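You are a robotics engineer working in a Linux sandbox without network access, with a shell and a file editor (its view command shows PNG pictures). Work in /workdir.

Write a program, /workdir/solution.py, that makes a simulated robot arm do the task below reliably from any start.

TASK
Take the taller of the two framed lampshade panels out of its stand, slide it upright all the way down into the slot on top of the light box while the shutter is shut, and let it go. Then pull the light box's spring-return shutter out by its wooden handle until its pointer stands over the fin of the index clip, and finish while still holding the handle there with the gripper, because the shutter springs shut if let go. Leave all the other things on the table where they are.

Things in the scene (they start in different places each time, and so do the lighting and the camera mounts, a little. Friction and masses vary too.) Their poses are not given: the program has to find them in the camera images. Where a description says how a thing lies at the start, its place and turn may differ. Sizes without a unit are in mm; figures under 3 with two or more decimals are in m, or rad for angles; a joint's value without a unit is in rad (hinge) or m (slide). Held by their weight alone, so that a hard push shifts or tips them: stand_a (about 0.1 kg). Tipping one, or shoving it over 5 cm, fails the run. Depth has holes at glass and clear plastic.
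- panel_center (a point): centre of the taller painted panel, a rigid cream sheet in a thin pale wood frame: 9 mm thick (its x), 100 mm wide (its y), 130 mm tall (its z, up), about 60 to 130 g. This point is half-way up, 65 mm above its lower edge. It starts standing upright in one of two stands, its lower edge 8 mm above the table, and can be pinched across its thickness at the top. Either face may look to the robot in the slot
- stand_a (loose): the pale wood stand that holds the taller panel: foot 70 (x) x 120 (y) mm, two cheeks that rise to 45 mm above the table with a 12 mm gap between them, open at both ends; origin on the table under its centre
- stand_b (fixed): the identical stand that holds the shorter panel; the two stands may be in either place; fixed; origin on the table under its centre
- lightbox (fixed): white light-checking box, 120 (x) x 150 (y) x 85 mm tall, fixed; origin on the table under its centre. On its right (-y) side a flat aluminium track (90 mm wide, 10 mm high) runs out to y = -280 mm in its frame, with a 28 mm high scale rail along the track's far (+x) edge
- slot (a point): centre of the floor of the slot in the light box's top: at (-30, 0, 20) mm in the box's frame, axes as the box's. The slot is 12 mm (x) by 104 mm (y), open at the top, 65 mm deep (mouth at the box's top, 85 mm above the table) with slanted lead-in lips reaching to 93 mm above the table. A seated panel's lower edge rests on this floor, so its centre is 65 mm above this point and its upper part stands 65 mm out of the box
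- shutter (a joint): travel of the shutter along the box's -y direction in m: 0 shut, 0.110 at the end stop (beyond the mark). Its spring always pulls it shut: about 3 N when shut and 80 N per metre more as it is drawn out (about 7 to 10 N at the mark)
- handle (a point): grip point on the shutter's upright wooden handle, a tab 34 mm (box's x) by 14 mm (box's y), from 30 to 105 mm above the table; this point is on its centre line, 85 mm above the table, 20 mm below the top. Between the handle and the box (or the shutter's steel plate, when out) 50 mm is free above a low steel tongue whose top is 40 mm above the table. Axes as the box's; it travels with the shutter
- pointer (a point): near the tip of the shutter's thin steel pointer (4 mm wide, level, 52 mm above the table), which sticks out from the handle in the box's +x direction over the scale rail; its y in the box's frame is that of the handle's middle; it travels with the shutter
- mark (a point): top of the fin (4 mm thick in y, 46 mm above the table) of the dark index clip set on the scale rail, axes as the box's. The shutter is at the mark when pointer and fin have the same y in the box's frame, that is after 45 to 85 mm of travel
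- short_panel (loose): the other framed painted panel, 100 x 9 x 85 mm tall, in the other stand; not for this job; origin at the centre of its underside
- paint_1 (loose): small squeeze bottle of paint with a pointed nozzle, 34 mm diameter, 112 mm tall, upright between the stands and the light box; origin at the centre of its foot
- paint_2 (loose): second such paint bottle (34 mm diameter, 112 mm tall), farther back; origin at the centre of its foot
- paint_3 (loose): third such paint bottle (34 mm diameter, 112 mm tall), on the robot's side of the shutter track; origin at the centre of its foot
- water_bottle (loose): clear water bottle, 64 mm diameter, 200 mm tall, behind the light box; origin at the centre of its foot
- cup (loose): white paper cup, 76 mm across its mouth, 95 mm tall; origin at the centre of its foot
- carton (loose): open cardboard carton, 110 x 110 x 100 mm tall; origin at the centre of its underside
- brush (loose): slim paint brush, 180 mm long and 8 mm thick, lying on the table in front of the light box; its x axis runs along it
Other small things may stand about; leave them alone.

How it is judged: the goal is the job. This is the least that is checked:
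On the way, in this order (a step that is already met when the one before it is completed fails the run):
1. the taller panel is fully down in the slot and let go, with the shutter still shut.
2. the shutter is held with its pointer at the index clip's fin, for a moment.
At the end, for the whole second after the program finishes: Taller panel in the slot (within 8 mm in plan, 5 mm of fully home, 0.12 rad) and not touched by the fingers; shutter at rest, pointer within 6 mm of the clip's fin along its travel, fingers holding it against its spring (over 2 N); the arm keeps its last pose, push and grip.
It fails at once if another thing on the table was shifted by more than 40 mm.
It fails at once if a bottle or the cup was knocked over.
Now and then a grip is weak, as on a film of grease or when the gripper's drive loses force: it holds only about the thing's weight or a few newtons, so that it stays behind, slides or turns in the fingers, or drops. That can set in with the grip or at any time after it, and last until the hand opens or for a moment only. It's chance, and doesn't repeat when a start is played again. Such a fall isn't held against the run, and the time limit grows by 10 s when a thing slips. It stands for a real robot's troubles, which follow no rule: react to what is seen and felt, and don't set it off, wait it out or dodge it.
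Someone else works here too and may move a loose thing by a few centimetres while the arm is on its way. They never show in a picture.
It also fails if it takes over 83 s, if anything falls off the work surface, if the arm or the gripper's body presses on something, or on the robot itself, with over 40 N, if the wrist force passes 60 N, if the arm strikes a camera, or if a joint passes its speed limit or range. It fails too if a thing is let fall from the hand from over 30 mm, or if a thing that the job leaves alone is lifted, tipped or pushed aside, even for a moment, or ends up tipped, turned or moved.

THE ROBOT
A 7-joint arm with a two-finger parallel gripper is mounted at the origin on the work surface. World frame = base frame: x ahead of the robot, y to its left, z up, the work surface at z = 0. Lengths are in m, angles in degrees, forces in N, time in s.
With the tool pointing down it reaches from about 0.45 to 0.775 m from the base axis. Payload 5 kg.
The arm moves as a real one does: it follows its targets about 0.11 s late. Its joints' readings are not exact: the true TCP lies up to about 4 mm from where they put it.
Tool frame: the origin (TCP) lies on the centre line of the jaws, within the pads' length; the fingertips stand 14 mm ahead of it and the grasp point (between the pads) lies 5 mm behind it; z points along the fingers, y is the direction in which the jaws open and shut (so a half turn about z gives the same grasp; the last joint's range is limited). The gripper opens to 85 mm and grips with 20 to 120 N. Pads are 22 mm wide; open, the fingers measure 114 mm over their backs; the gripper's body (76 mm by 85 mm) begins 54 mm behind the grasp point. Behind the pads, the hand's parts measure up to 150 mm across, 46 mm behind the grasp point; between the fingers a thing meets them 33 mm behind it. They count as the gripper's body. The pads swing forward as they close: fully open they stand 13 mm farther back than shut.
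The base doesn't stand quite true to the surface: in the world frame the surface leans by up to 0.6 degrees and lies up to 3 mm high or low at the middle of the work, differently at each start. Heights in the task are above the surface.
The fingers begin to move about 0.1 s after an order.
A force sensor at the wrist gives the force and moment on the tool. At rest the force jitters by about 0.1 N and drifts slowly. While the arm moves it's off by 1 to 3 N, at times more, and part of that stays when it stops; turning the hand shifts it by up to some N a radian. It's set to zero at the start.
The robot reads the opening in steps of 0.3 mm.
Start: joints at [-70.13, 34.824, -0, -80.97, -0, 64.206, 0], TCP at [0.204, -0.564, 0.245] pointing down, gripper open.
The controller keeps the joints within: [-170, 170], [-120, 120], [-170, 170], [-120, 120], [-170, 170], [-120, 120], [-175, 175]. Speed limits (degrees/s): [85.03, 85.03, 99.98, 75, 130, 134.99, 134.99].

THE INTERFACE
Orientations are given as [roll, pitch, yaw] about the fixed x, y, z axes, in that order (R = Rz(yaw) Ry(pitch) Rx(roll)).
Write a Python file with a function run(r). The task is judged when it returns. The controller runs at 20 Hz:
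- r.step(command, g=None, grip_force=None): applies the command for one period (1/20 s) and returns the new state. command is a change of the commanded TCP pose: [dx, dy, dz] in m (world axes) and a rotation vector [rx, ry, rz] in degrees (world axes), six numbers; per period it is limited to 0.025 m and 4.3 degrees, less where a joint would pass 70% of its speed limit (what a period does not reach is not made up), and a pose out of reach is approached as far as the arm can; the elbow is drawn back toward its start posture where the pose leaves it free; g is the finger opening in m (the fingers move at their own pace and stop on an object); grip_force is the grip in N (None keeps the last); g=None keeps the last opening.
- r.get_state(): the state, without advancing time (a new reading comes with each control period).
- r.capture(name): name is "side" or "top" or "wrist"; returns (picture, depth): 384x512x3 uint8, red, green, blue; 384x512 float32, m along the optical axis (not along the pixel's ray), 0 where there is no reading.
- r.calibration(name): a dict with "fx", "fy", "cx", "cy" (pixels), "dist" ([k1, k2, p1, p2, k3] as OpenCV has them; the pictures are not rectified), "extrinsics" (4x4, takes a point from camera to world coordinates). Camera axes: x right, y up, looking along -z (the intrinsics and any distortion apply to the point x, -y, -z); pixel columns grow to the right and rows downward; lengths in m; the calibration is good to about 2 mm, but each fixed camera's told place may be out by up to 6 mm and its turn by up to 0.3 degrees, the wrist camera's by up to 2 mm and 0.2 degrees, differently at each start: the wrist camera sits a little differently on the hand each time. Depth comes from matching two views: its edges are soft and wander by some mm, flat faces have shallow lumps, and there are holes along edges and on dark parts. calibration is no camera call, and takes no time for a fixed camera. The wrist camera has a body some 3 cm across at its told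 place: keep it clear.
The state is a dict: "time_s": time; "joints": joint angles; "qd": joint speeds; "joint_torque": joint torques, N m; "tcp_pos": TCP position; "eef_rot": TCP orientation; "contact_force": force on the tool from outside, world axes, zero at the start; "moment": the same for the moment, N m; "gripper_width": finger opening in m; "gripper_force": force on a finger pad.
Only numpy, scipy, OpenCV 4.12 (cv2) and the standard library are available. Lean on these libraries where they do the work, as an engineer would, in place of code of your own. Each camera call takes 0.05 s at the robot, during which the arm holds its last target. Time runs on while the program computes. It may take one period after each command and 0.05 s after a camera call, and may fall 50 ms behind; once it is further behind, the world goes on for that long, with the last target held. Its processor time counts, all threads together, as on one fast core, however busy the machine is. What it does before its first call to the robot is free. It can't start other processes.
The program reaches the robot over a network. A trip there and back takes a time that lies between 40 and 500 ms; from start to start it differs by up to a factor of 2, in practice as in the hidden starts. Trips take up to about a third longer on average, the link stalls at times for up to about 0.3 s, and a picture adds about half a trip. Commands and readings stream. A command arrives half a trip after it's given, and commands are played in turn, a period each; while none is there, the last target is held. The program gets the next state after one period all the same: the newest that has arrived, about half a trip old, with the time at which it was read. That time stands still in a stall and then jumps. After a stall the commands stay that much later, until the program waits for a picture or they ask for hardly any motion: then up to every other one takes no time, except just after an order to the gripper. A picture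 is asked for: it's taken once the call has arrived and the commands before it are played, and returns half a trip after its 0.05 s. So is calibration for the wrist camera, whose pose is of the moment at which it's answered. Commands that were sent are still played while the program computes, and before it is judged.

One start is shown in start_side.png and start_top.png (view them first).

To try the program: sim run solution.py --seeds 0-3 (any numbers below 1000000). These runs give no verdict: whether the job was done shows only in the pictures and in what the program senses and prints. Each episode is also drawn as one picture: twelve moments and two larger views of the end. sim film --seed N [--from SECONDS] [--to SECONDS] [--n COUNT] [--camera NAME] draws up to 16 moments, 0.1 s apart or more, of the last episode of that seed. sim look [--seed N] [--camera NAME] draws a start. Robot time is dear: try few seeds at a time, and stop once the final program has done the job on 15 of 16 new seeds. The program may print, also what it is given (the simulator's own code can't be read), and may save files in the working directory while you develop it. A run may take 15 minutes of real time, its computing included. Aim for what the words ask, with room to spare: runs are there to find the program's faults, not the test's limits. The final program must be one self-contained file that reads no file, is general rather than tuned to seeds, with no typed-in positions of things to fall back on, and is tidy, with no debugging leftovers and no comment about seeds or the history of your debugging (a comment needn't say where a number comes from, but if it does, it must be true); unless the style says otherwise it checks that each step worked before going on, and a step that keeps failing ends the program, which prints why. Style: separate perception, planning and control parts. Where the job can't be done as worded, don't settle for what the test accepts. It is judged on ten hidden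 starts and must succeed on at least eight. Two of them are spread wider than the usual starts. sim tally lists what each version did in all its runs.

View /workdir/start_side.png

View /workdir/start_top.png

```bash
cd /workdir; ls -la; sim --help; sim run --help; sim look --help; sim film --help; python3 -V; nproc; python3 -c "import matplotlib"
```

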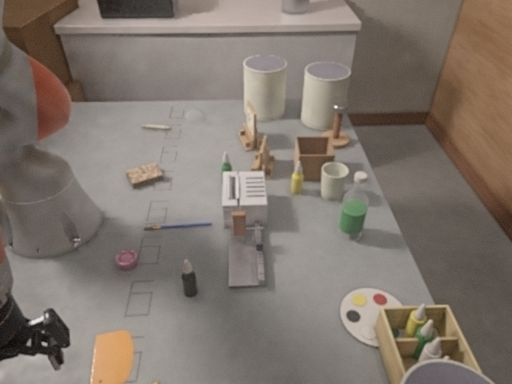

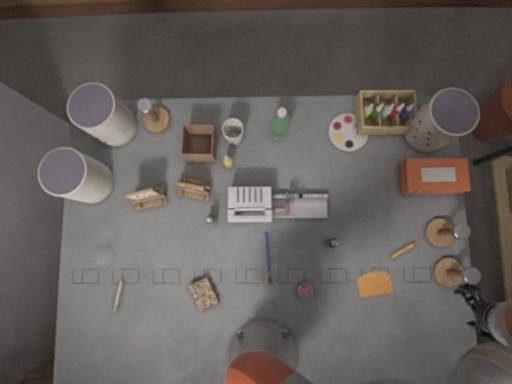

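```text
total 488
drwxr-xr-x  3 agent agent   4096 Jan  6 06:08 .
drwxr-xr-x 23 root  root    4096 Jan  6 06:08 ..
drwxr-xr-x  2 agent agent   4096 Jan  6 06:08 pics
-rw-r--r--  1 agent agent 244389 Jan  1  1970 start_side.png
-rw-r--r--  1 agent agent 238132 Jan  1  1970 start_top.png
usage: sim [-h] {run,look,film,tally} ...

positional arguments:
  {run,look,film,tally}

options:
  -h, --help            show this help message and exit
usage: sim run [-h] [--seeds SEEDS] [--film] program

positional arguments:
  program

options:
  -h, --help     show this help message and exit
  --seeds SEEDS
  --film
usage: sim look [-h] [--seed SEED] [--camera CAMERA]

options:
  -h, --help       show this help message and exit
  --seed SEED
  --camera CAMERA
usage: sim film [-h] [--seed SEED] [--from START] [--to STOP] [--n N]
                [--camera CAMERA]

options:
  -h, --help       show this help message and exit
  --seed SEED
  --from START
  --to STOP
  --n N
  --camera CAMERA
Python 3.13.15
4
Traceback (most recent call last):
  File "<string>", line 1, in <module>
    import matplotlib
ModuleNotFoundError: No module named 'matplotlib'
```

```bash
cd /workdir; mkdir -p d; cat > cap.py <<'E'
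import numpy as np, pickle, os, glob
def run(r):
    s=r.get_state(); print(s)
    out={}
    for n in ('top','side','wrist'):
        im,d=r.capture(n); c=r.calibration(n); out[n]=(im,d,c); print(n,c, r.get_state()['time_s'])
    k=len(glob.glob('/workdir/d/c*.pkl'))
    pickle.dump(out,open(f'/workdir/d/c{k}.pkl','wb'))
E
sim run cap.py --seeds 0; ls d pics; for s in 1 2 3; do sim look --seed $s --camera top; done
```

```text
seed 0: ran (2.02 s)
  peaks (forces smoothed over 0.04 s; joint_speed as a share of its limit): {'wrist_N': 0.05, 'joint_speed': 0.0}
  printed:
    {'time_s': 0.0, 'joints': array([-7.01317523e+01,  3.48234308e+01,  3.30360941e-03, -8.09697244e+01,
            1.74572045e-06,  6.42011793e+01,  3.24825959e-03]), 'qd': array([-0.03940199, -0.02416094, -0.04204263, -0.01418565,  0.01878666,
            0.06976748,  0.00727857]), 'joint_torque': array([-1.19994516e-01, -5.81866780e+01, -4.60475664e-01,  2.39570568e+01,
           -6.44687628e-01, -6.38529973e-03,  2.88826605e-02]), 'tcp_pos': array([ 0.20395117, -0.56429124,  0.2453352 ]), 'eef_rot': array([-1.79998112e+02, -5.66534810e-03, -7.01322896e+01]), 'contact_force': array([0., 0., 0.]), 'moment': array([-0.00136607, -0.00088362, -0.00205479]), 'gripper_force': 0.0, 'gripper_width': 0.08552599999999999}
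    top {'fx': 331.08820582721785, 'fy': 331.08820582721785, 'cx': 251.43507836815738, 'cy': 194.57146656734122, 'dist': array([-0.03212657,  0.        ,  0.        ,  0.        ,  0.        ]), 'extrinsics': array([[-0.00730302,  0.98488442, -0.17305876,  0.37418826],
           [-0.99996619, -0.00784669, -0.00245759,  0.01090827],
           [-0.00377838,  0.17303497,  0.98490843,  1.2054049 ],
           [ 0.        ,  0.        ,  0.        ,  1.        ]])} 0.15
    side {'fx': 414.88976983405473, 'fy': 414.88976983405473, 'cx': 253.75047490708667, 'cy': 189.28881022446436, 'dist': array([0.0396038, 0.       , 0.       , 0.       , 0.       ]), 'extrinsics': array([[ 0.99690866,  0.04384663, -0.06519654,  0.49900245],
           [-0.07833376,  0.61886065, -0.78158513, -0.87375564],
           [ 0.0060777 ,  0.78427608,  0.62038222,  0.78634813],
           [ 0.        ,  0.        ,  0.        ,  1.        ]])} 0.3833
    wrist {'fx': 287.8825090033761, 'fy': 287.8825090033761, 'cx': 259.3755698329504, 'cy': 190.70014186327245, 'dist': array([-0.07161585,  0.        ,  0.        ,  0.        ,  0.        ]), 'extrinsics': array([[-9.40028098e-01,  3.25251498e-01,  1.02755235e-01,
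             2.17202148e-01],
           [-3.41096987e-01, -8.96231392e-01, -2.83587973e-01,
            -6.42128306e-01],
           [-1.44945420e-04, -3.01630164e-01,  9.53424996e-01,
             3.74703844e-01],
           [ 0.00000000e+00,  0.00000000e+00,  0.00000000e+00,
             1.00000000e+00]])} 0.675
1 run
d:
c0.pkl

pics:
picture: /workdir/pics/look_1.png
picture: /workdir/pics/look_2.png
picture: /workdir/pics/look_3.png
```

```bash
cd /workdir; cat > v.py <<'E'
import cv2,numpy as np,pickle
o=pickle.load(open('d/c0.pkl','rb'))
rows=[]
for n in o:
    im,d,c=o[n]
    dd=cv2.applyColorMap(np.clip((d-np.percentile(d[d>0],1))/(np.percentile(d[d>0],80)-np.percentile(d[d>0],1))*255,0,255).astype(np.uint8),cv2.COLORMAP_JET); dd[d==0]=0
    rows.append(np.hstack([im[...,::-1],dd]))
cv2.imwrite('pics/a.png',np.vstack(rows))
ims=[cv2.imread(f'pics/look_{i}.png') for i in (1,2,3)]
print(ims[0].shape)
cv2.imwrite('pics/b.png',np.hstack(ims))
E
python3 v.py
```

View /workdir/pics/a.png

View /workdir/pics/b.png

```text
(384, 512, 3)
```

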